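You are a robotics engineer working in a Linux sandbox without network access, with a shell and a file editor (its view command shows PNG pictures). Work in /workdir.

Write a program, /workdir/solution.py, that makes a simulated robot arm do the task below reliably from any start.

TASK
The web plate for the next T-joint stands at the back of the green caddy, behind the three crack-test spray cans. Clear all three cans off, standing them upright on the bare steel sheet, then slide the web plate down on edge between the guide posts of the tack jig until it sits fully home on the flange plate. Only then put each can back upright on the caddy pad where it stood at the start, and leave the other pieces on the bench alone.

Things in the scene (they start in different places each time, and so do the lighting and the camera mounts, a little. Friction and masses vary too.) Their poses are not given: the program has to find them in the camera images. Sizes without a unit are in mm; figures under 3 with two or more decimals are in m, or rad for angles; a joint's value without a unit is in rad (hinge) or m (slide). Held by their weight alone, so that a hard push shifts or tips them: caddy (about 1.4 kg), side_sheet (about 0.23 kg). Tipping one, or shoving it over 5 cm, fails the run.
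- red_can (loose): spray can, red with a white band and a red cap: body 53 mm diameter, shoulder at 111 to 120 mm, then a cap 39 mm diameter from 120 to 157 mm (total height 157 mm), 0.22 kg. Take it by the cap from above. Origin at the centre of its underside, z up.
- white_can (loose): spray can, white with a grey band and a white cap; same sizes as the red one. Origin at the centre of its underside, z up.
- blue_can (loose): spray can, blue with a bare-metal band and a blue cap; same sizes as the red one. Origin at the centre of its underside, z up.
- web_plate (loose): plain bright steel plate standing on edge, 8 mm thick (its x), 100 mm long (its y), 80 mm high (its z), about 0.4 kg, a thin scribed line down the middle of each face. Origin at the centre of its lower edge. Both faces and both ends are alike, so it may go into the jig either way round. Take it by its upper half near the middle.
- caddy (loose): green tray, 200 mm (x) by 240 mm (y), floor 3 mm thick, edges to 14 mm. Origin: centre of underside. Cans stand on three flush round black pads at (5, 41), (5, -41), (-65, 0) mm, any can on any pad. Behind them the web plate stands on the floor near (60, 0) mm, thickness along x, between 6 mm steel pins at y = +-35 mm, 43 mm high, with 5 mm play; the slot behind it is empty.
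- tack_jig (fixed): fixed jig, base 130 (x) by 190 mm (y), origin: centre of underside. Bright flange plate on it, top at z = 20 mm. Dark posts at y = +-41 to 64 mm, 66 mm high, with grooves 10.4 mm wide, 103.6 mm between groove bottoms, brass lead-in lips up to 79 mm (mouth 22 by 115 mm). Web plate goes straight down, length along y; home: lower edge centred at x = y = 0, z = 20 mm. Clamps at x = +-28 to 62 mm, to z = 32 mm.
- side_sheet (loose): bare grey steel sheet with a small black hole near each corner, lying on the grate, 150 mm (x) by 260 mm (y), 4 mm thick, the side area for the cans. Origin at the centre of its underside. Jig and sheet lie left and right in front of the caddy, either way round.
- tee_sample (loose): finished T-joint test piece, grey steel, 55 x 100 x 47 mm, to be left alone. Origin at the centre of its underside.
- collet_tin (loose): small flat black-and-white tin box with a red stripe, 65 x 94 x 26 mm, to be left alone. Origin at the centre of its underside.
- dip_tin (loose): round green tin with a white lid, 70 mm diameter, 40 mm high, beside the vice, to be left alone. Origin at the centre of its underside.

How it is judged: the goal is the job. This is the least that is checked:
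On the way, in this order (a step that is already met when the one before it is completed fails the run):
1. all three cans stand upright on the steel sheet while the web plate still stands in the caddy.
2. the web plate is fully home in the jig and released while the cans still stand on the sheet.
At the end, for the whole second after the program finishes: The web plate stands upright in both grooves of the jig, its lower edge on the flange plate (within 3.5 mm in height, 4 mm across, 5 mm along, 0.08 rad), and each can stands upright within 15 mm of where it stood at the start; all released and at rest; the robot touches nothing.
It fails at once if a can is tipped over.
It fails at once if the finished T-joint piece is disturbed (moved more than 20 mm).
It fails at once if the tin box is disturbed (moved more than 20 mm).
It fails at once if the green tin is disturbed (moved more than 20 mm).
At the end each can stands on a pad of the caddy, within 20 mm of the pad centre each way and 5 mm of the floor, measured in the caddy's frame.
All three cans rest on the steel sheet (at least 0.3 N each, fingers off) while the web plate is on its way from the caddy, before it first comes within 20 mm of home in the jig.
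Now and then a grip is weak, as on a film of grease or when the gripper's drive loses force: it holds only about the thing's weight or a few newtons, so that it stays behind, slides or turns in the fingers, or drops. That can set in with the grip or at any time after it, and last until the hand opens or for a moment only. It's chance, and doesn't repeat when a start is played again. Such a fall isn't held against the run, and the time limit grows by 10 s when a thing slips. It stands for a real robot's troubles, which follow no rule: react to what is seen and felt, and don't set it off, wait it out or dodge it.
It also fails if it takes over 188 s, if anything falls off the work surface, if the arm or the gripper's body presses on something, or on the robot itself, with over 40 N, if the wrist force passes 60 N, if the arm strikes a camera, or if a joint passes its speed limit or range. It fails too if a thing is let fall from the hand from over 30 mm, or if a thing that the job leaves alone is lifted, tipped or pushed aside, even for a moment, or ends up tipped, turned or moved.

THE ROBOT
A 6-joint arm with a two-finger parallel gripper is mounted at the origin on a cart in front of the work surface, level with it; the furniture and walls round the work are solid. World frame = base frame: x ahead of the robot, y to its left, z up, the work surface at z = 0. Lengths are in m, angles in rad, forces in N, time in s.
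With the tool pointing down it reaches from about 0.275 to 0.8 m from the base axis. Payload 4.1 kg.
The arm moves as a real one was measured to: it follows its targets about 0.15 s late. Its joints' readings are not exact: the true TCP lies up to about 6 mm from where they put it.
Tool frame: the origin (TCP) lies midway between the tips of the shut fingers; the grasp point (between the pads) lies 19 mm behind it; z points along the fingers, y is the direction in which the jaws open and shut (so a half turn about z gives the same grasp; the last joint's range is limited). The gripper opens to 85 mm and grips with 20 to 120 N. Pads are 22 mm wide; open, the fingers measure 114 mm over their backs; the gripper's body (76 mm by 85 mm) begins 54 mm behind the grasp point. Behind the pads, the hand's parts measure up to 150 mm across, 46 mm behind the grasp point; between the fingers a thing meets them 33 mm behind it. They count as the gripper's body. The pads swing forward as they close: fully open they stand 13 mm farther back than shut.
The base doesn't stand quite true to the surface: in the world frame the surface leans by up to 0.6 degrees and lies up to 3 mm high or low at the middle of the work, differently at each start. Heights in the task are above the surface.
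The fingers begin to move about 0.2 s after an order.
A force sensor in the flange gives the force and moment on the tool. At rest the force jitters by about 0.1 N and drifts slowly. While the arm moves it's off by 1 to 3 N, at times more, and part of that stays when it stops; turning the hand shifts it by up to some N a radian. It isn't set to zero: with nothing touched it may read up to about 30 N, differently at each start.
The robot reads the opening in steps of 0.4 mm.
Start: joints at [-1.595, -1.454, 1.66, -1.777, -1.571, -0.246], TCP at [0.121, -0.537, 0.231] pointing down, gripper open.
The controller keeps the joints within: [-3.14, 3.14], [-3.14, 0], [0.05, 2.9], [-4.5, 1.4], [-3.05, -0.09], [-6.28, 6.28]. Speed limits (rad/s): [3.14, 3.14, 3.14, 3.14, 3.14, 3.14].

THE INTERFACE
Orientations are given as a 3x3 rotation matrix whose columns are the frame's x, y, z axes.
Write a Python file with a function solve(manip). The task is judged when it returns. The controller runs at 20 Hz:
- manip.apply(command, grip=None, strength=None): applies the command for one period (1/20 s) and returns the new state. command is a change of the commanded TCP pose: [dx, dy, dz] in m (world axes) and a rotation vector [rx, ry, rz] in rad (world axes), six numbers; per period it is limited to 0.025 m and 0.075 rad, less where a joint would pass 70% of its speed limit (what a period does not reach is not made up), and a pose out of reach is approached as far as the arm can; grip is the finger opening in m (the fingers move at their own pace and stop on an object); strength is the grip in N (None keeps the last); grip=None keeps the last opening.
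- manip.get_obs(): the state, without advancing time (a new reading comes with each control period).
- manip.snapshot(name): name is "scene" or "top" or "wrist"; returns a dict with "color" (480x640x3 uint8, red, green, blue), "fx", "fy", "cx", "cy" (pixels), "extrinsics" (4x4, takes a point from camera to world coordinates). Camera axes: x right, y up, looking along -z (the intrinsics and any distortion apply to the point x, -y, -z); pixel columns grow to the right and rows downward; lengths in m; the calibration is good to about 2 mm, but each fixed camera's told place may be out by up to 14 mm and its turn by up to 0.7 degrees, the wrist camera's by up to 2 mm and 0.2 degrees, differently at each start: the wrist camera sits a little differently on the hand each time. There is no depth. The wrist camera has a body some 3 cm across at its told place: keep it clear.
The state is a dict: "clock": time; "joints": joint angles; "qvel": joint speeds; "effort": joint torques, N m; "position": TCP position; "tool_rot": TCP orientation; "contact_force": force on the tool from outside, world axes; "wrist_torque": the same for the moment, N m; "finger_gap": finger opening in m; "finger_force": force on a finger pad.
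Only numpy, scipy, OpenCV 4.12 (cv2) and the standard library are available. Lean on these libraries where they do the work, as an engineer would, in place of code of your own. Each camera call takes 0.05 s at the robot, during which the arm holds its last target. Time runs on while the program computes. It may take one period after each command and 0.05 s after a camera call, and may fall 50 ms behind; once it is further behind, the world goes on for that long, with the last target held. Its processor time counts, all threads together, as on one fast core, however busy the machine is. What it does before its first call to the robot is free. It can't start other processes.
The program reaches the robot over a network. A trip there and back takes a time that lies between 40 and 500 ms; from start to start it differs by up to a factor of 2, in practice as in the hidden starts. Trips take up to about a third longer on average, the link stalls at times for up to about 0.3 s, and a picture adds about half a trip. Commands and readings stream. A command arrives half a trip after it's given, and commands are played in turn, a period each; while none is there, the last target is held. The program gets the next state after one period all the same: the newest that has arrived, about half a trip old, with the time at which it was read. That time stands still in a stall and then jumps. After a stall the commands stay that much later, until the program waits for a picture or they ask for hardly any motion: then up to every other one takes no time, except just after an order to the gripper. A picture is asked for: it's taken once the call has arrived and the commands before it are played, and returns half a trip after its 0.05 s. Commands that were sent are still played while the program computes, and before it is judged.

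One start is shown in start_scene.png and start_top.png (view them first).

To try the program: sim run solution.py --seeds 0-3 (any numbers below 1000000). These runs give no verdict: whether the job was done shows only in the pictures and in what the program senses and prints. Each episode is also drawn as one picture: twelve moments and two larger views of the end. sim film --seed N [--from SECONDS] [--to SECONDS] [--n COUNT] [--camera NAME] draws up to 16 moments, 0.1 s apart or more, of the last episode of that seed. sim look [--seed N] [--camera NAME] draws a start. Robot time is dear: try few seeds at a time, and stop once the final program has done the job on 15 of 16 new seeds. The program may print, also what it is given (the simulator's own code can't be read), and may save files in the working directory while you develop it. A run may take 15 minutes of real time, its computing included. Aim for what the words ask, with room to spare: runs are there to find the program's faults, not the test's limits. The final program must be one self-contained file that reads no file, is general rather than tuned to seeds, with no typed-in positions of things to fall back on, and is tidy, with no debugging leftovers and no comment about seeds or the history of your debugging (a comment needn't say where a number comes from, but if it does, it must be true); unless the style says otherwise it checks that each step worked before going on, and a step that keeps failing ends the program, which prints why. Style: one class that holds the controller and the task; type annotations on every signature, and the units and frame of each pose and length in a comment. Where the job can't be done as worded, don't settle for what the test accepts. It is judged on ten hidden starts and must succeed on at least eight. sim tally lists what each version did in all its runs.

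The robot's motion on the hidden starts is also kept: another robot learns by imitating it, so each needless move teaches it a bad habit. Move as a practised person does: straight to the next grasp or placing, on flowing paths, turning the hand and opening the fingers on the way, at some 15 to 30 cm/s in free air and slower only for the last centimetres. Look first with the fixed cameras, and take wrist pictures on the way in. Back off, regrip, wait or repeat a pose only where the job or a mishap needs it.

View /workdir/start_scene.png

View /workdir/start_top.png

```bash
cd /workdir; ls -la; sim --help; sim run --help; sim look --help; sim film --help; nproc; python3 -V
```

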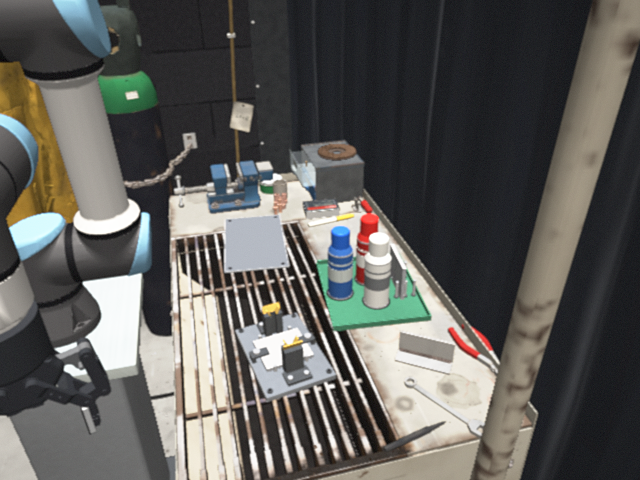

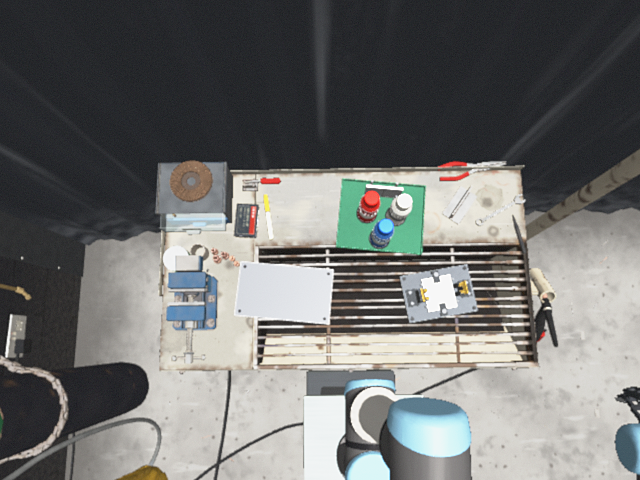

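```text
total 984
drwxr-xr-x  3 agent agent   4096 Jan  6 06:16 .
drwxr-xr-x 23 root  root    4096 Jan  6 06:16 ..
drwxr-xr-x  2 agent agent   4096 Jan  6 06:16 pics
-rw-r--r--  1 agent agent 504103 Jan  1  1970 start_scene.png
-rw-r--r--  1 agent agent 485634 Jan  1  1970 start_top.png
usage: sim [-h] {run,look,film,tally} ...

positional arguments:
  {run,look,film,tally}

options:
  -h, --help            show this help message and exit
usage: sim run [-h] [--seeds SEEDS] [--film] program

positional arguments:
  program

options:
  -h, --help     show this help message and exit
  --seeds SEEDS
  --film
usage: sim look [-h] [--seed SEED] [--camera CAMERA]

options:
  -h, --help       show this help message and exit
  --seed SEED
  --camera CAMERA
usage: sim film [-h] [--seed SEED] [--from START] [--to STOP] [--n N]
                [--camera CAMERA]

options:
  -h, --help       show this help message and exit
  --seed SEED
  --from START
  --to STOP
  --n N
  --camera CAMERA
4
Python 3.13.15
```

```bash
cd /workdir; for s in 0 1 2 3 4 5 6 7; do sim look --seed $s --camera top; done; sim look --seed 0 --camera wrist; sim look --seed 0; ls pics; python3 -c "import cv2,scipy,numpy;print(cv2.__version__,scipy.__version__,numpy.__version__)"; pip list 2>/dev/null
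```

```text
picture: /workdir/pics/look_1.png
picture: /workdir/pics/look_2.png
picture: /workdir/pics/look_3.png
picture: /workdir/pics/look_4.png
picture: /workdir/pics/look_5.png
picture: /workdir/pics/look_6.png
picture: /workdir/pics/look_7.png
picture: /workdir/pics/look_8.png
picture: /workdir/pics/look_9.png
picture: /workdir/pics/look_10.png
look_1.png
look_10.png
look_2.png
look_3.png
look_4.png
look_5.png
look_6.png
look_7.png
look_8.png
look_9.png
4.12.0 1.16.1 2.3.5
```

```bash
cd /workdir; python3 -c "
import cv2,numpy as np
ims=[cv2.imread(f'pics/look_{i}.png') for i in range(1,11)]
print([i.shape for i in ims])
c=[cv2.resize(i[130:400,130:570],None,fx=2,fy=2,interpolation=cv2.INTER_CUBIC) for i in ims[:8]]
cv2.imwrite('m.png',np.vstack([np.hstack(c[i:i+2]) for i in range(0,8,2)]))
"
```

View /workdir/m.png

View /workdir/pics/look_9.png

```text
[(480, 640, 3), (480, 640, 3), (480, 640, 3), (480, 640, 3), (480, 640, 3), (480, 640, 3), (480, 640, 3), (480, 640, 3), (480, 640, 3), (480, 640, 3)]
```

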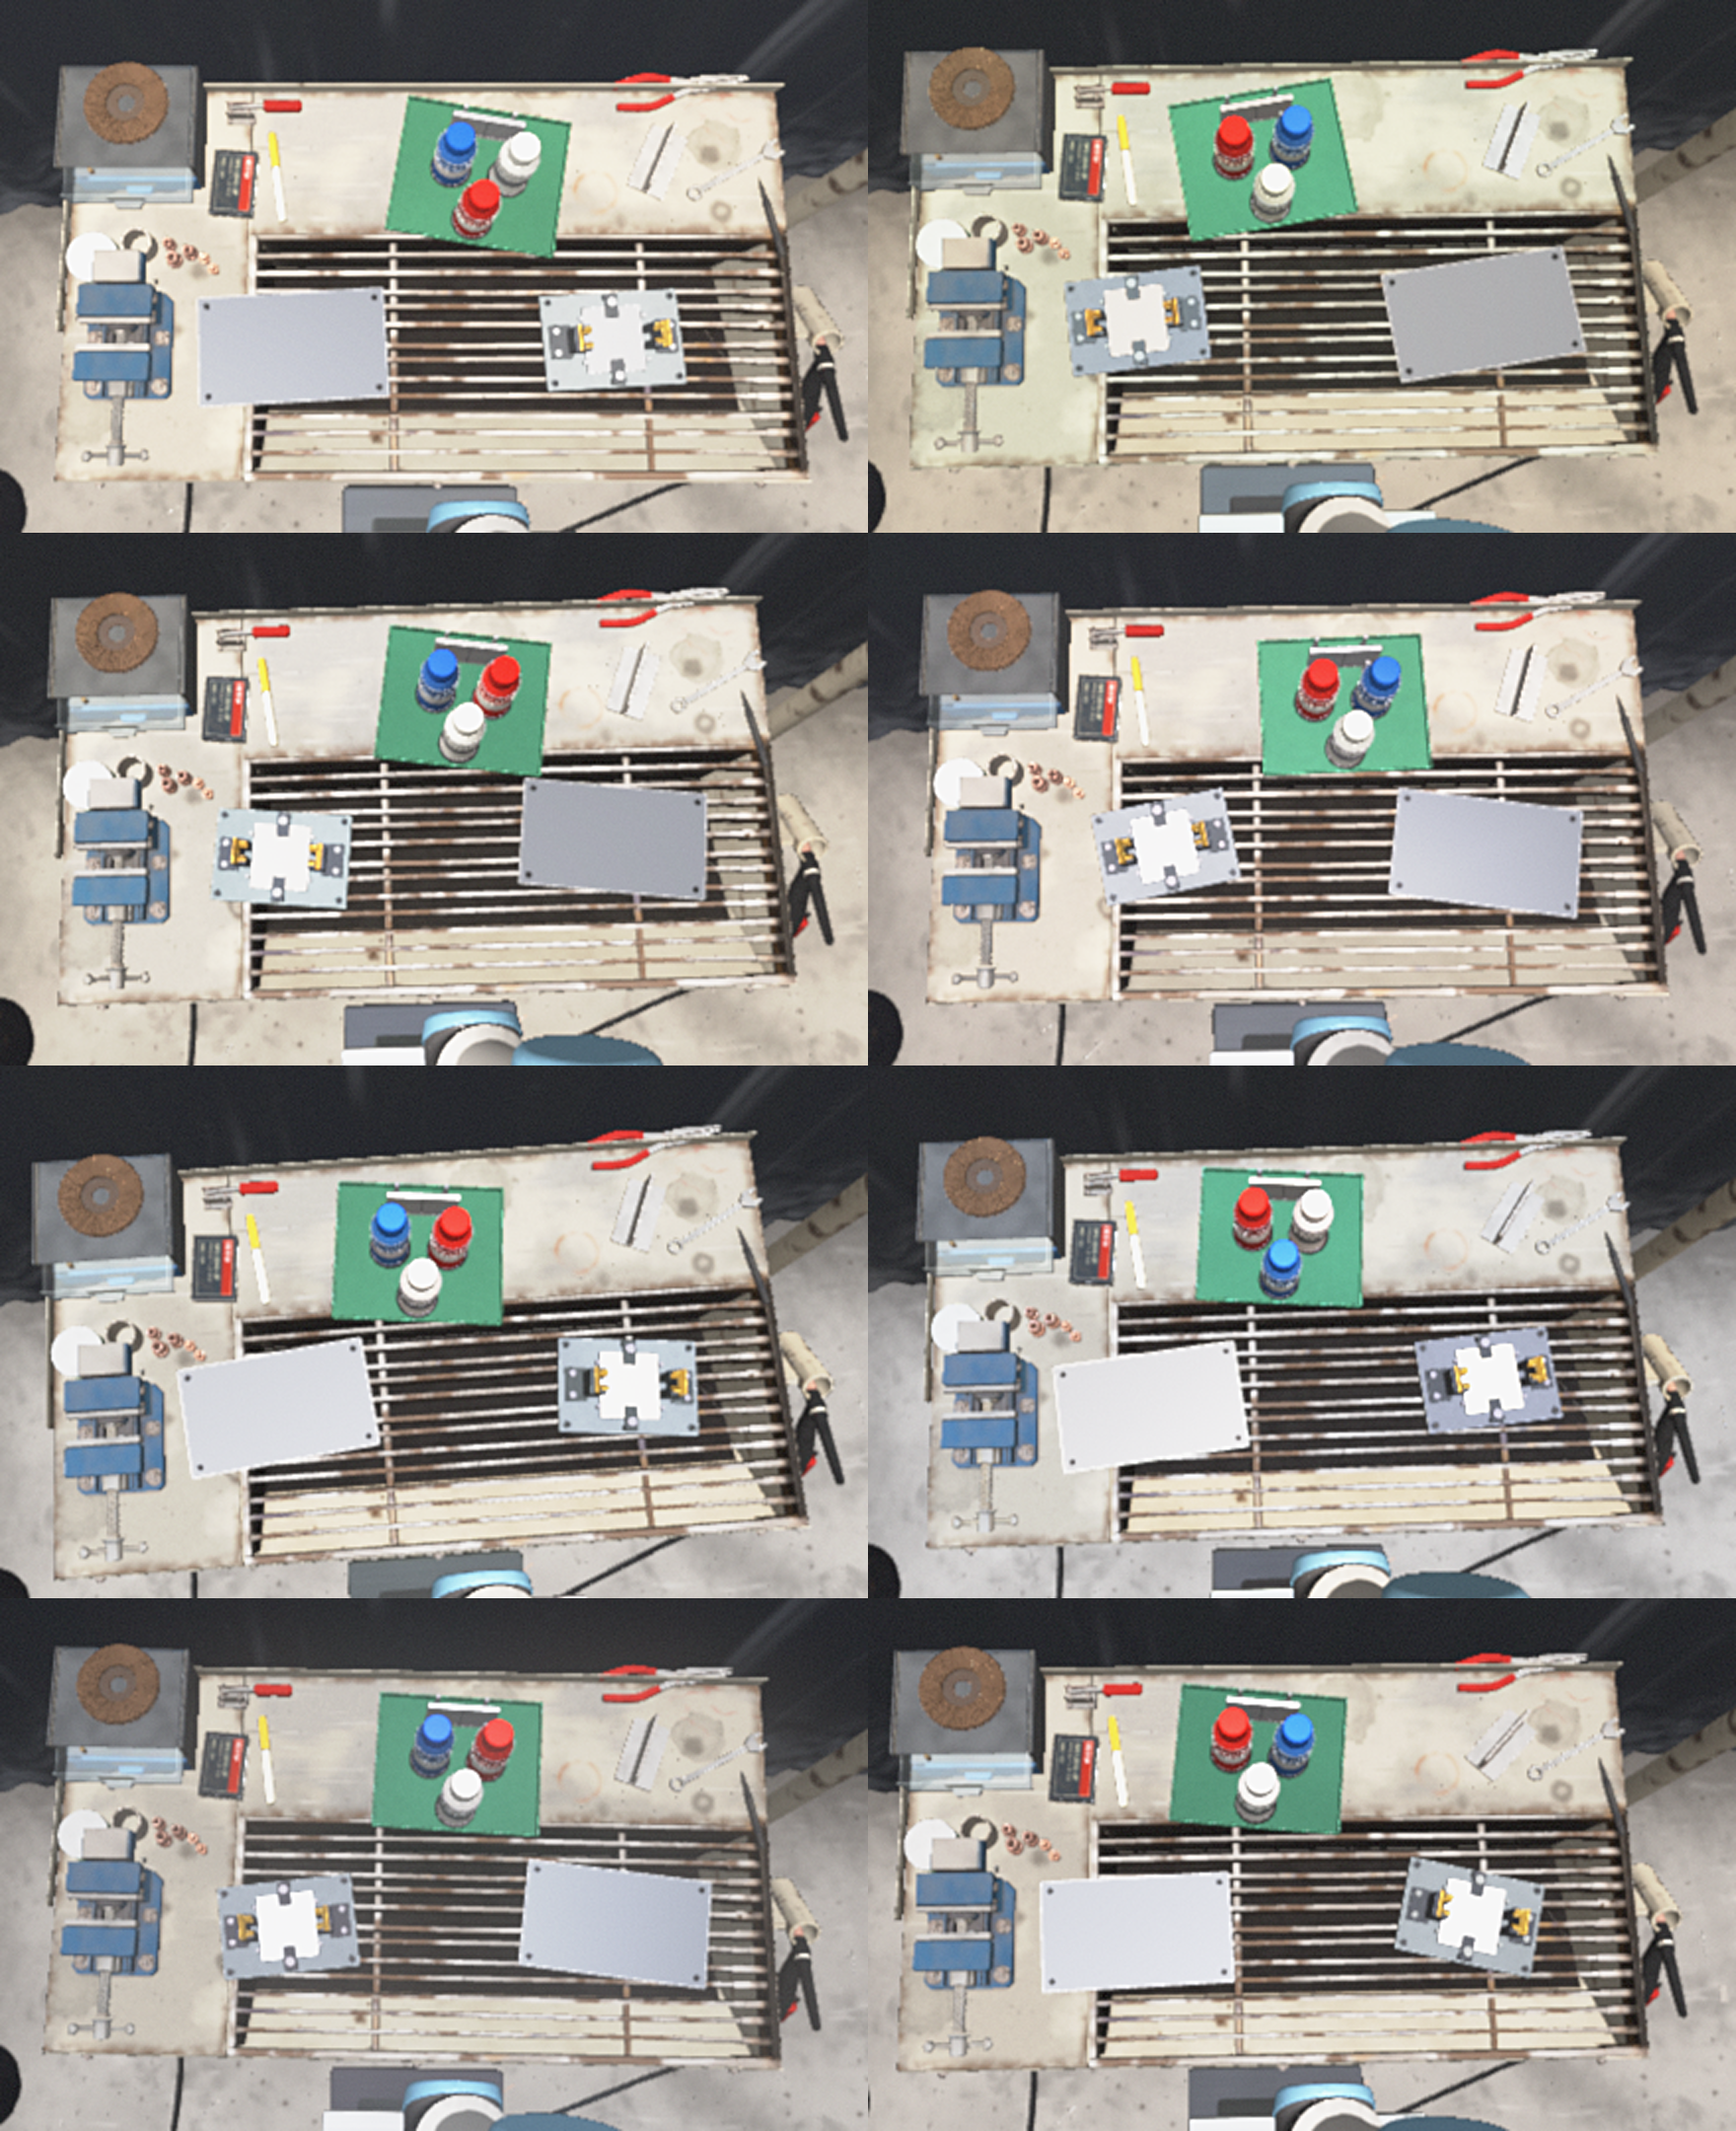

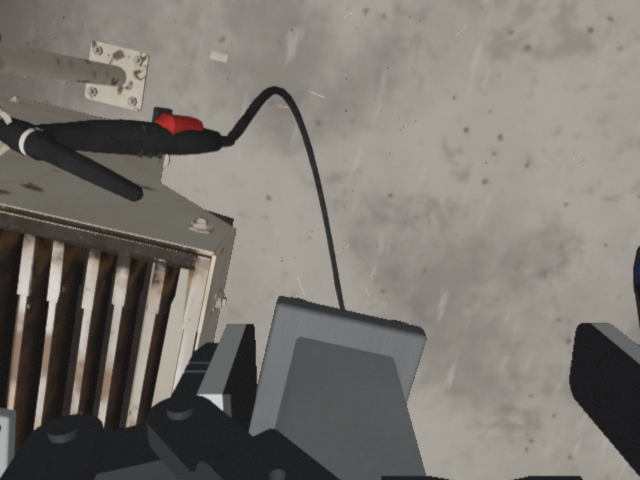

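```bash
cd /workdir; mkdir -p d; cat > probe0.py <<'E'
import numpy as np, pickle, time, os
def solve(manip):
    np.set_printoptions(precision=4,suppress=True)
    o=manip.get_obs(); print(o)
    out={'obs':o}
    for n in ('top','scene','wrist'):
        s=manip.snapshot(n); out[n]=s
        print(n,{k:v for k,v in s.items() if k!='color'}, manip.get_obs()['clock'])
    T=np.eye(4);T[:3,:3]=o['tool_rot'];T[:3,3]=o['position']
    print(np.linalg.inv(T)@out['wrist']['extrinsics'])
    k=len([f for f in os.listdir('d') if f.startswith('s_')])
    pickle.dump(out,open(f'd/s_{k}.pkl','wb'))
E
sim run probe0.py --seeds 0-0; ls d
```

```text
seed 0: ran (1.99 s)
  peaks (forces smoothed over 0.04 s; joint_speed as a share of its limit): {'wrist_N': 0.03, 'joint_speed': 0.0}
  printed:
    {'clock': 0.0, 'joints': array([-1.5951, -1.4535,  1.66  , -1.7773, -1.5708, -0.2461]), 'qvel': array([ 0.0009, -0.0003, -0.0017, -0.0006, -0.0012, -0.0002]), 'effort': array([ -0.0725, -27.8108, -22.7435,  -2.5451,   0.0095,   0.0019]), 'position': array([ 0.121 , -0.5365,  0.2313]), 'tool_rot': array([[ 0.22  , -0.9755, -0.    ],
           [-0.9755, -0.22  ,  0.    ],
           [-0.    ,  0.    , -1.    ]]), 'contact_force': array([  6.3675,  11.6356, -19.4512]), 'wrist_torque': array([ 0.4109, -0.026 ,  0.1195]), 'finger_force': 0.0, 'finger_gap': 0.085536}
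    top {'fx': 481.60981475397074, 'fy': 481.60981475397074, 'cx': 316.8375265204474, 'cy': 244.9030671225592, 'extrinsics': array([[-0.0103,  0.9799, -0.1993,  0.3056],
           [-0.9999, -0.0111, -0.003 ,  0.1197],
           [-0.0052,  0.1993,  0.9799,  1.3314],
           [ 0.    ,  0.    ,  0.    ,  1.    ]])} 0.175
    scene {'fx': 527.8945260832509, 'fy': 527.8945260832509, 'cx': 316.9603954133541, 'cy': 234.32997527357222, 'extrinsics': array([[ 0.9712,  0.1451, -0.1889,  0.2987],
           [-0.2358,  0.474 , -0.8484, -0.9813],
           [-0.0335,  0.8685,  0.4946,  0.6789],
           [ 0.    ,  0.    ,  0.    ,  1.    ]])} 0.4083
    wrist {'fx': 524.7515864533145, 'fy': 524.7515864533145, 'cx': 324.55727307963633, 'cy': 240.18685919666154, 'extrinsics': array([[-0.9752,  0.2133,  0.0583,  0.1583],
           [-0.2211, -0.9418, -0.2531, -0.5947],
           [ 0.0009, -0.2597,  0.9657,  0.3741],
           [ 0.    ,  0.    ,  0.    ,  1.    ]])} 0.6333
    [[ 0.0012  0.9657  0.2597  0.0649]
     [ 1.     -0.0009 -0.0012 -0.0236]
     [-0.0009  0.2597 -0.9657 -0.1428]
     [ 0.      0.      0.      1.    ]]
1 run
s_0.pkl
```

```bash
cd /workdir; cat > rect.py <<'E'
import pickle,cv2,numpy as np
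d=pickle.load(open('d/s_0.pkl','rb'))
s=d['top']
def rect(s,z,res=0.001):
    xs=np.arange(0.85,0.2,-res); ys=np.arange(0.6,-0.6,-res)
    X,Y=np.meshgrid(xs,ys,indexing='ij')
    P=np.stack([X,Y,np.full_like(X,z)],-1)
    E=s['extrinsics']; c=(P-E[:3,3])@E[:3,:3]
    u=s['cx']+s['fx']*c[...,0]/-c[...,2]; v=s['cy']-s['fy']*c[...,1]/-c[...,2]
    return cv2.remap(s['color'][...,::-1].copy(),u.astype('f4'),v.astype('f4'),cv2.INTER_CUBIC)
im=np.vstack([rect(s,0),rect(d['scene'],0)])
for k in (0,650):
  for i in range(0,1200,100): cv2.line(im,(i,k),(i,k+10),(0,0,255)); cv2.putText(im,f'{0.6-i/1000:.1f}',(i,k+22),0,.4,(0,255,255))
  for i in range(50,650,100): cv2.line(im,(0,k+i),(10,k+i),(0,0,255)); cv2.putText(im,f'{0.85-i/1000:.1f}',(12,k+i),0,.4,(0,255,255))
cv2.imwrite('m.png',im)
E
python3 rect.py
```

View /workdir/m.png

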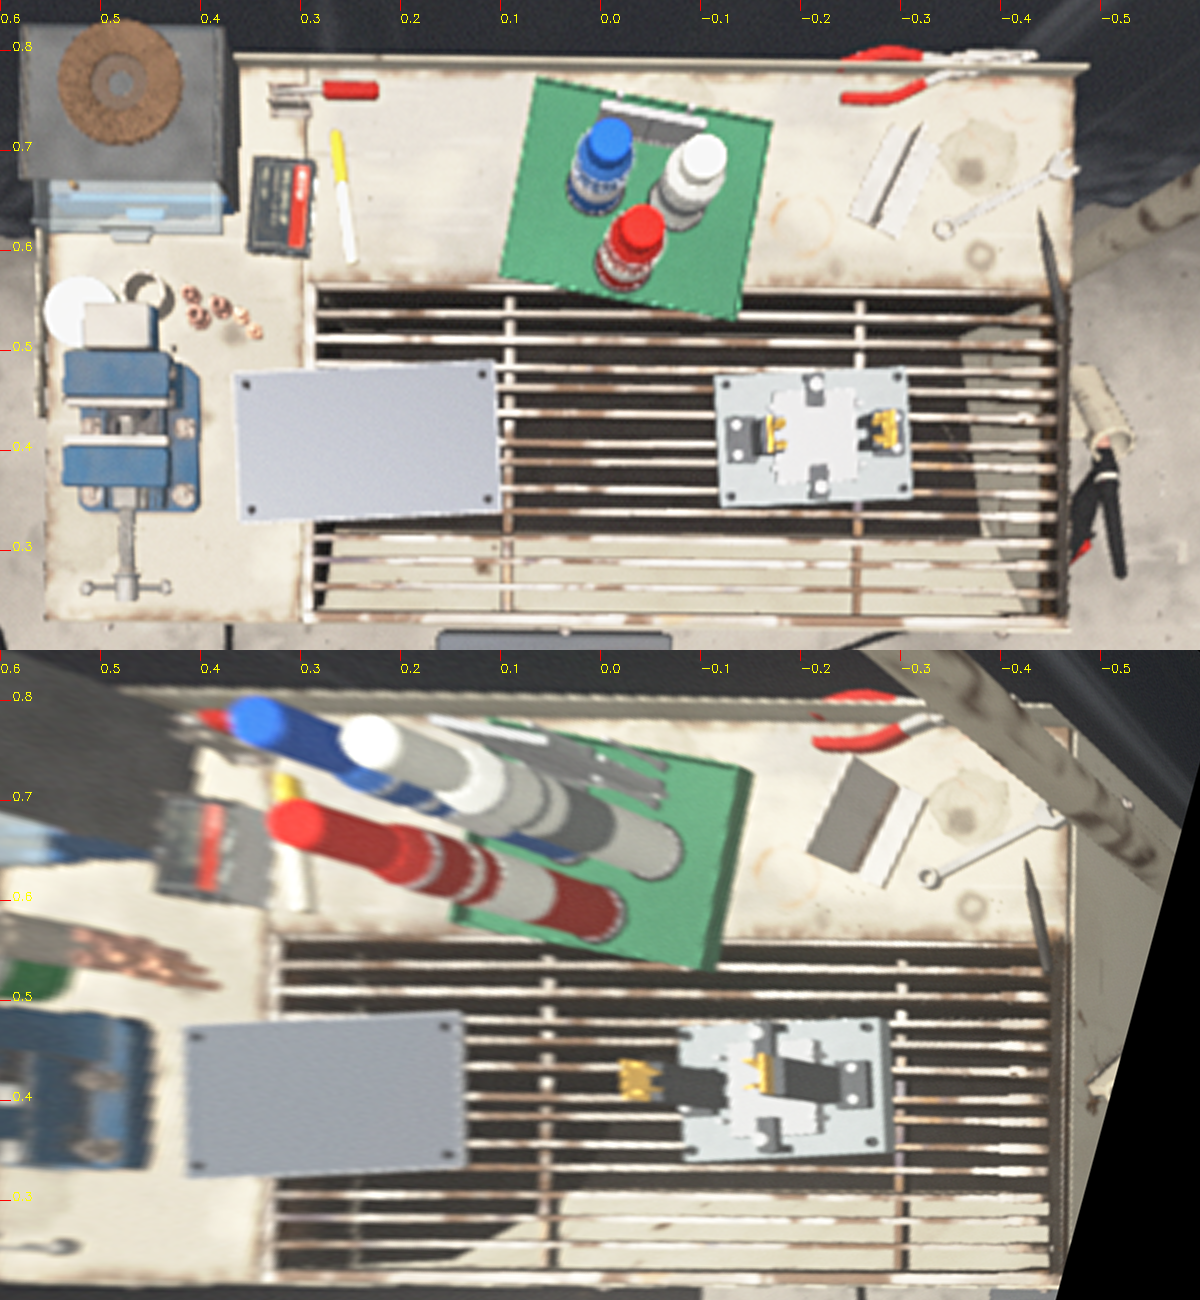

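```bash
cd /workdir; cat > base.py <<'E'
import numpy as np, cv2, pickle, os, time
from scipy.spatial.transform import Rotation as Rot
def project(s,P):
    E=s['extrinsics']; c=(P-E[:3,3])@E[:3,:3]
    return np.stack([s['cx']+s['fx']*c[...,0]/-c[...,2], s['cy']-s['fy']*c[...,1]/-c[...,2]],-1)
RES=0.002
GX,GY=np.meshgrid(np.arange(0.2,0.85,RES),np.arange(-0.6,0.6,RES),indexing='ij')
def plan(s,z):
    uv=project(s,np.stack([GX,GY,np.full_like(GX,z)],-1)).astype('f4')
    return cv2.remap(s['color'],uv[...,0],uv[...,1],cv2.INTER_LINEAR)
def cell(rc): return np.array([0.2,-0.6])+RES*np.asarray(rc)
def wrap(a,p): return (a+p/2)%p-p/2
def find_caddy(s):
    hsv=cv2.cvtColor(plan(s,0.012),cv2.COLOR_RGB2HSV)
    m=cv2.inRange(hsv,(55,70,40),(90,255,255))
    c=max(cv2.findContours(m,cv2.RETR_EXTERNAL,cv2.CHAIN_APPROX_NONE)[0],key=cv2.contourArea)
    ctr,size,a=cv2.minAreaRect(cell(c[:,0,::-1]).astype('f4'))
    return np.array([*ctr,wrap(np.radians(a),np.pi/2)]),size
def find_jig(s):
    im=plan(s,0.075); hsv=cv2.cvtColor(im,cv2.COLOR_RGB2HSV)
    m=cv2.inRange(hsv,(15,100,110),(32,255,255))
    m=cv2.morphologyEx(m,cv2.MORPH_CLOSE,np.ones((5,5),'u1'))
    n,_,st,ce=cv2.connectedComponentsWithStats(m)
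    b=[(cell(ce[i,::-1]),st[i,4]) for i in range(1,n) if st[i,4]>=15]
    best=None
    for p,ap in b:
        for q,aq in b:
            d=q-p
            if d[1]>abs(d[0]) and abs(np.hypot(*d)-0.108)<0.015 and (best is None or min(ap,aq)>best[0]):
                best=(min(ap,aq),np.array([*(p+q)/2,np.arctan2(-d[0],d[1])]),np.hypot(*d))
    return best[1],(best[0],best[2],len(b))
def find_sheet(s):
    g=cv2.cvtColor(plan(s,0.004),cv2.COLOR_RGB2GRAY)
    hole=cv2.morphologyEx(g,cv2.MORPH_BLACKHAT,np.ones((7,7),'u1')).astype('f4')
    hole=cv2.dilate(np.minimum(hole,50),np.ones((3,3),'u1'))
    rough=cv2.blur(cv2.morphologyEx(g,cv2.MORPH_GRADIENT,np.ones((3,3),'u1')).astype('f4'),(45,45))
    best=(-1e9,)
    for a in np.radians(np.arange(-44,45,1.5)):
        R=np.array([[np.cos(a),-np.sin(a)],[np.sin(a),np.cos(a)]])
        at=lambda m,p: np.roll(m,-np.rint(R@p/RES).astype(int),(0,1))
        sc=np.min([at(hole,(i*0.063,j*0.118)) for i in(-1,1) for j in (-1,1)],0)-3*np.max([at(rough,(0,j*0.06)) for j in (-1,0,1)],0)
        k=np.unravel_index(sc.argmax(),sc.shape)
        if sc[k]>best[0]: best=(sc[k],np.array([*cell(k),a]))
    return best[1],best[0]
def down(yaw):
    c,s=np.cos(yaw),np.sin(yaw); return np.array([[c,s,0],[s,-c,0],[0,0,-1.]])
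class Arm:
    def __init__(s,m):
        s.m=m; s.o=m.get_obs(); s.p=s.o['position'].copy(); s.R=s.o['tool_rot'].copy(); s.log=[]; s.pics=[]
    def step(s,p,R,g=None,st=None):
        s.o=s.m.apply(np.r_[p-s.p,Rot.from_matrix(R@s.R.T).as_rotvec()],g,st); s.p=np.array(p,float); s.R=R; s.log.append((s.p.copy(),s.R,s.o))
    def go(s,p,yaw,v=0.25,g=None):
        p0=s.p.copy(); R0=s.R; rv=Rot.from_matrix(down(yaw)@R0.T).as_rotvec(); p=np.array(p,float)
        n=int(max(np.linalg.norm(p-p0)/v*1.5,np.linalg.norm(rv)/0.8*1.5,0.4)*20)
        for i in range(1,n+1):
            u=i/n;u=u*u*(3-2*u); s.step(p0+u*(p-p0),Rot.from_rotvec(rv*u).as_matrix()@R0,g)
    def hold(s,n,g=None,st=None):
        for i in range(n): s.step(s.p,s.R,g,st)
    def pic(s,tag,cam='wrist'):
        im=s.m.snapshot(cam); s.o=s.m.get_obs(); s.pics.append((tag,im,s.o,s.p.copy(),s.R)); return im
def at(pose,x,y):
    c,s=np.cos(pose[2]),np.sin(pose[2]); return pose[:2]+np.array([c*x-s*y,s*x+c*y])
E
cat > t_top.py <<'E'
from base import *
np.set_printoptions(precision=3,suppress=True)
s=pickle.load(open('d/s_0.pkl','rb'))['top']
for i in range(1,9):
    s['color']=cv2.imread(f'pics/look_{i}.png')[...,::-1].copy()
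    t=time.time();print(find_caddy(s),find_jig(s),find_sheet(s),time.time()-t)
E
python3 t_top.py
cat > p1.py <<'E'
def solve(manip):
    np.set_printoptions(precision=4,suppress=True)
    a=Arm(manip); t=a.pic('top','top'); a.pic('scene','scene')
    c=find_caddy(t)[0]; j=find_jig(t)[0]; sh=find_sheet(t)[0]; print(c,j,sh)
    y=c[2]-np.pi/2
    a.go([*at(c,-0.03,0),0.30],y,g=0.065); a.pic('c30_now'); a.hold(10); a.pic('c30')
    a.go([*at(c,-0.065,0),0.20],y); a.hold(6); a.pic('c20')
    a.go([*at(c,0.06,0),0.20],y); a.hold(6); a.pic('p20')
    a.go([*at(sh,0,0),0.20],y); a.hold(6); a.pic('s20')
    a.go([*at(j,0,0),0.16],j[2]-np.pi/2,g=0.008); a.hold(6); a.pic('j16')
    a.go([*at(j,0,0),0.11],j[2]-np.pi/2); a.hold(6); a.pic('j11')
    for p in a.pics: print(p[0],p[2]['clock'],p[2]['position']-p[3],p[2]['contact_force'],p[2]['finger_gap'])
    k=len([f for f in os.listdir('d') if f.startswith('p1_')])
    pickle.dump((a.pics,a.log),open(f'd/p1_{k}.pkl','wb'))
E
cat base.py p1.py > probe1.py; sim run probe1.py --seeds 0-0;sim run probe1.py --seeds 1-1; ls d
```

```text
(array([ 0.646, -0.036, -0.185]), (0.24247832596302032, 0.2026856392621994)) (array([ 0.413, -0.21 ,  0.038]), (np.int32(82), np.float64(0.10424607088191502), 3)) (array([0.41 , 0.236, 0.017]), np.float32(43.493332)) 0.15105366706848145
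(array([0.673, 0.088, 0.165]), (0.20615632832050323, 0.24396808445453644)) (array([0.443, 0.264, 0.12 ]), (np.int32(102), np.float64(0.10652042366099249), 4)) (array([ 0.446, -0.222,  0.148]), np.float32(43.594074)) 0.1080007553100586
(array([ 0.659, -0.014, -0.129]), (0.23731519281864166, 0.20032943785190582)) (array([ 0.437,  0.246, -0.079]), (np.int32(101), np.float64(0.10357937488575758), 3)) (array([ 0.46 , -0.214, -0.113]), np.float32(43.505184)) 0.12759923934936523
(array([ 0.655, -0.029,  0.027]), (0.19835607707500458, 0.2420739233493805)) (array([0.452, 0.225, 0.197]), (np.int32(92), np.float64(0.10507212415466954), 3)) (array([ 0.44 , -0.226, -0.14 ]), np.float32(43.115555)) 0.11544609069824219
(array([ 0.631,  0.051, -0.052]), (0.24250279366970062, 0.20317357778549194)) (array([ 0.439, -0.232, -0.045]), (np.int32(89), np.float64(0.10568091130739607), 3)) (array([0.414, 0.25 , 0.201]), np.float32(45.63852)) 0.10639500617980957
(array([ 0.654,  0.059, -0.057]), (0.237318217754364, 0.19862549006938934)) (array([ 0.448, -0.222,  0.109]), (np.int32(83), np.float64(0.10311389169284464), 3)) (array([0.41 , 0.24 , 0.096]), np.float32(46.392593)) 0.10520553588867188
(array([ 0.662, -0.005, -0.078]), (0.23668517172336578, 0.19899900257587433)) (array([0.432, 0.238, 0.099]), (np.int32(85), np.float64(0.10525871863715114), 3)) (array([ 0.432, -0.22 , -0.14 ]), np.float32(43.395554)) 0.10447239875793457
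(array([ 0.671,  0.09 , -0.086]), (0.2435121238231659, 0.20796553790569305)) (array([ 0.44 , -0.199, -0.233]), (np.int32(96), np.float64(0.10478189145441964), 3)) (array([0.428, 0.262, 0.07 ]), np.float32(45.86963)) 0.10759830474853516
seed 0: ran (16.49 s, 0.07 s of it while the program computed)
  peaks (forces smoothed over 0.04 s; joint_speed as a share of its limit): {'wrist_N': 1.28, 'joint_speed': 0.27}
  printed:
    [ 0.6463 -0.0363 -0.1845] [ 0.413  -0.21    0.0366] [0.412  0.236  0.0436]
    top 0.175 [0. 0. 0.] [  6.3969  11.7155 -19.3982] 0.085536
    scene 0.4083 [-0. -0.  0.] [  6.1285  11.4497 -19.3707] 0.085536
    c30_now 4.975 [-0.0005 -0.0005 -0.0001] [  8.9176  10.2015 -20.4628] 0.06512
    c30 5.7083 [ 0. -0.  0.] [  8.8417   9.9253 -19.8054] 0.06512
    c20 6.8417 [ 0.     -0.      0.0001] [  9.1836  11.1532 -19.5688] 0.06512
    p20 8.075 [-0.0001  0.     -0.    ] [  9.6747  10.8223 -19.4701] 0.06512
    s20 11.0083 [ 0. -0.  0.] [  9.5988  10.4757 -19.3046] 0.06512
    j16 14.1917 [-0.  0. -0.] [  6.9836  12.2677 -19.2487] 0.008095999999999999
    j11 15.1333 [-0.      0.      0.0001] [  7.4515  11.3827 -19.0545] 0.008095999999999999
seed 0 drawn, picture: /workdir/pics/film_2_0.png
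1 run
seed 1: ran (18.32 s, 0.11 s of it while the program computed)
  peaks (forces smoothed over 0.04 s; joint_speed as a share of its limit): {'wrist_N': 1.23, 'joint_speed': 0.26}
  printed:
    [0.6258 0.0815 0.155 ] [0.4028 0.257  0.1139] [ 0.402  -0.222   0.1484]
    top 0.2583 [-0. -0.  0.] [  1.4048 -11.403   -5.0828] 0.085536
    scene 0.6083 [-0. -0.  0.] [  1.5408 -11.4525  -5.3152] 0.085536
    c30_now 5.725 [-0.0002 -0.0003 -0.0001] [  0.6451 -11.596   -4.9637] 0.06512
    c30 6.5833 [ 0. -0. -0.] [  0.4701 -11.957   -4.8309] 0.06512
    c20 7.8417 [0. 0. 0.] [  2.0915 -11.2071  -4.3531] 0.06512
    p20 9.2 [-0. -0. -0.] [  1.1277 -11.642   -5.276 ] 0.06512
    s20 12.3583 [ 0.  0. -0.] [  1.9957 -11.2296  -4.7848] 0.06512
    j16 15.8583 [-0. -0. -0.] [  0.6295 -12.0197  -5.6615] 0.008095999999999999
    j11 16.925 [-0. -0.  0.] [  0.6693 -11.5867  -4.5387] 0.008095999999999999
seed 1 drawn, picture: /workdir/pics/film_3_1.png
1 run
p1_0.pkl
p1_1.pkl
s_0.pkl
```

```bash
cd /workdir; cat > show.py <<'E'
import pickle,sys,cv2,numpy as np
pics=pickle.load(open(sys.argv[1],'rb'))[0]
ims=[]
for p in pics:
    if len(sys.argv)>2 and p[0] not in sys.argv[2:]: continue
    im=p[1]['color'][...,::-1].copy(); cv2.putText(im,str(p[0]),(5,20),0,.7,(0,255,255),2); ims.append(im)
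while len(ims)%3: ims.append(ims[0]*0)
cv2.imwrite('m.png',np.vstack([np.hstack(ims[i:i+3]) for i in range(0,len(ims),3)]))
E
python3 show.py d/p1_0.pkl c30 c20 p20 s20 j16 j11; cp m.png m0.png; python3 show.py d/p1_1.pkl c30 c20 p20 s20 j16 j11
```

View /workdir/m0.png

View /workdir/m.png

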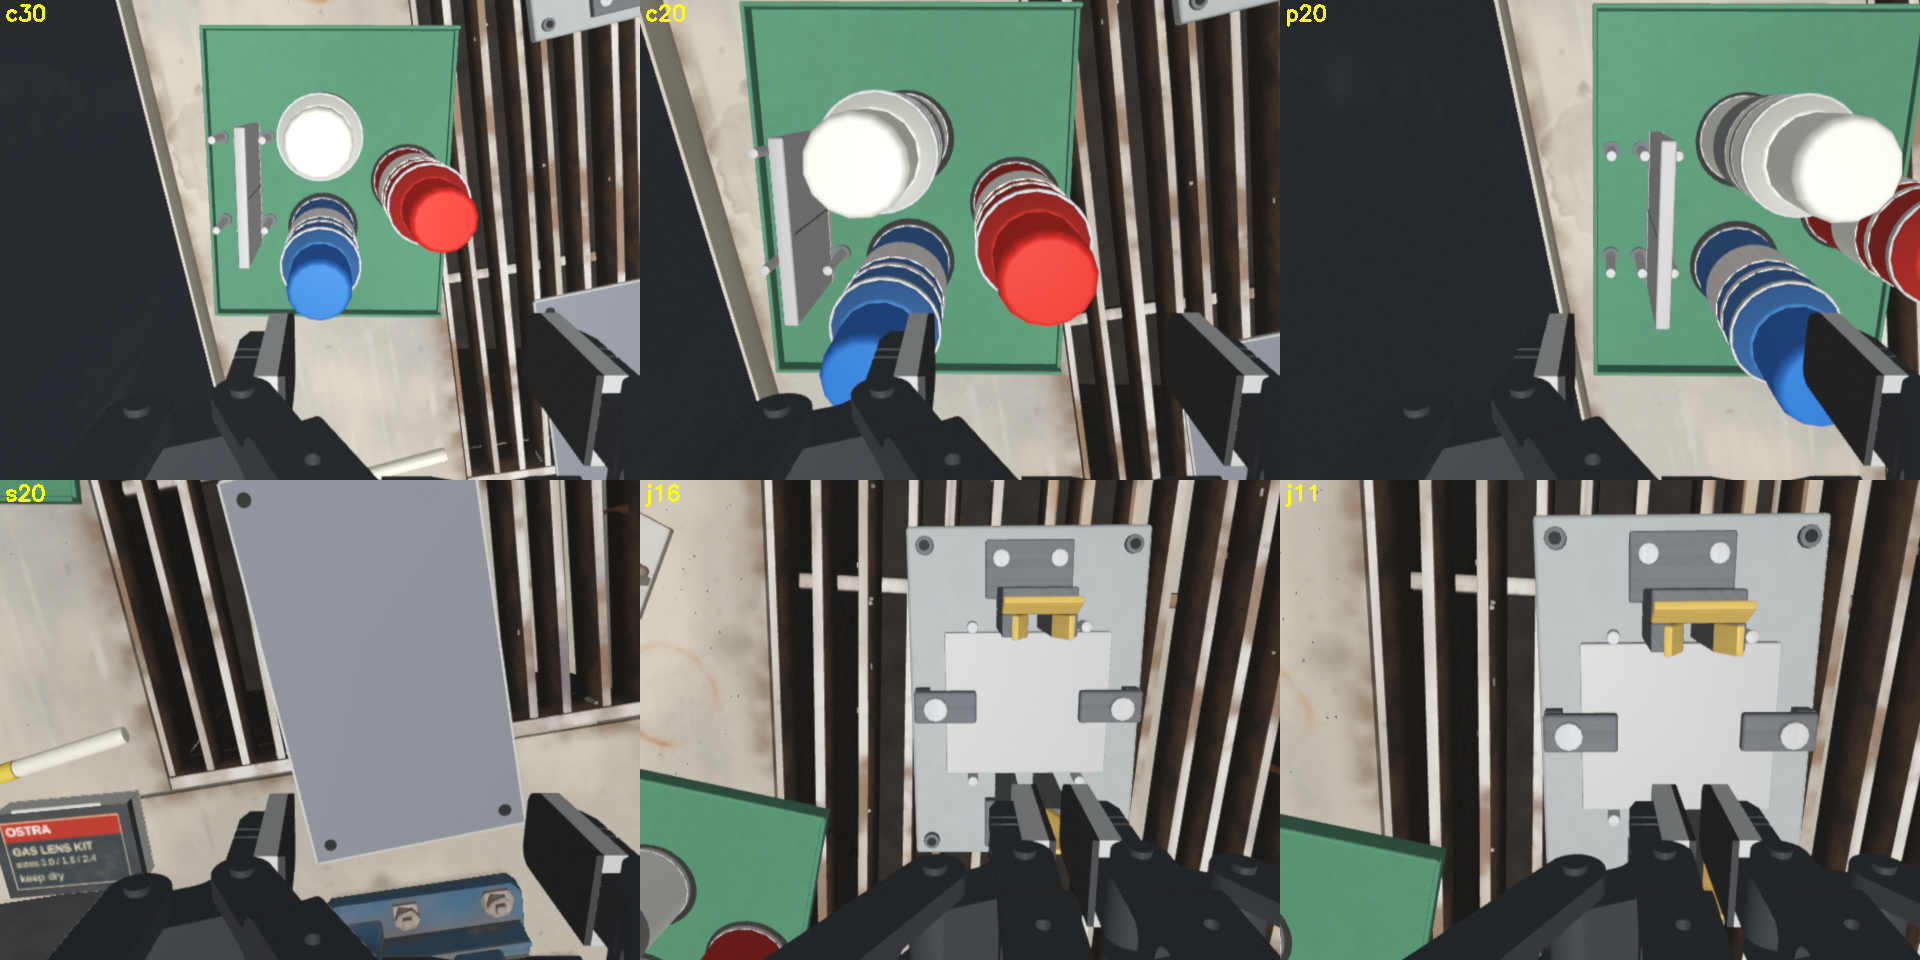

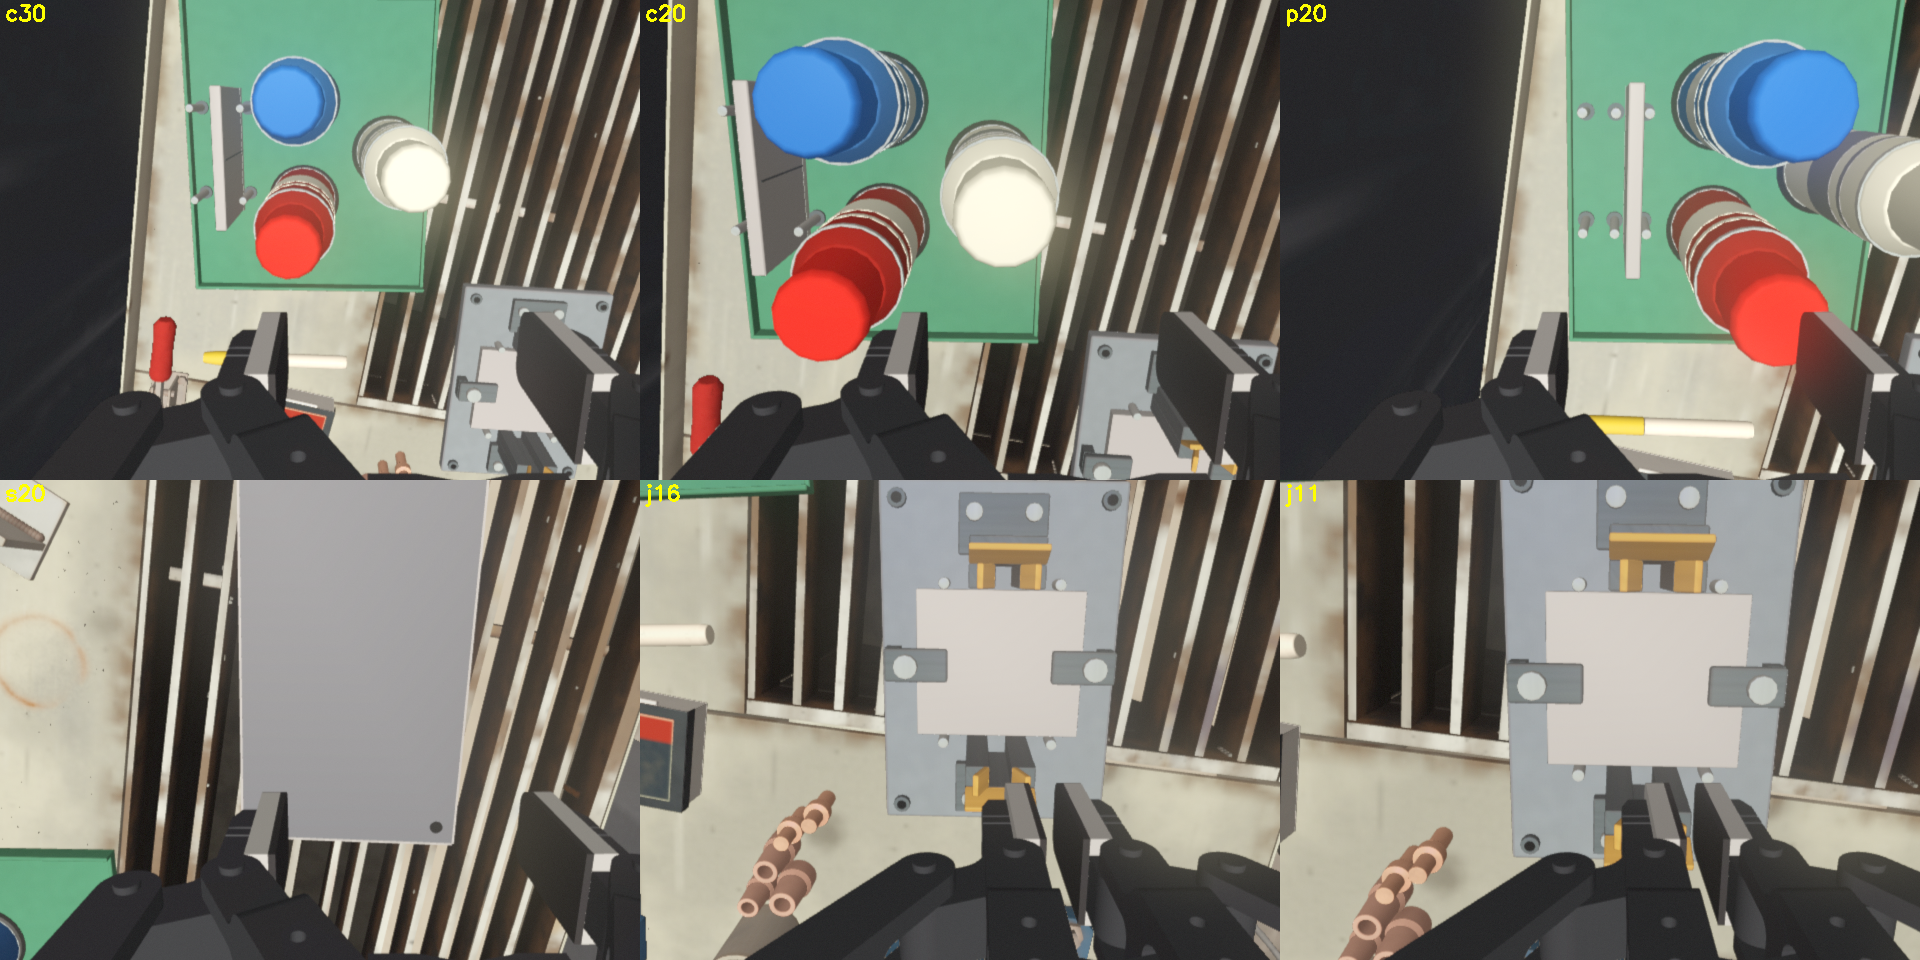

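```bash
cd /workdir; python3 -c "
import pickle,cv2,numpy as np
o=[]
for k in (0,1):
    P={p[0]:p for p in pickle.load(open(f'd/p1_{k}.pkl','rb'))[0]}
    o.append(cv2.resize(P['j16'][1]['color'][:400,220:540,::-1],None,fx=3,fy=3,interpolation=cv2.INTER_CUBIC))
cv2.imwrite('m.png',np.hstack(o))
"
```

View /workdir/m.png

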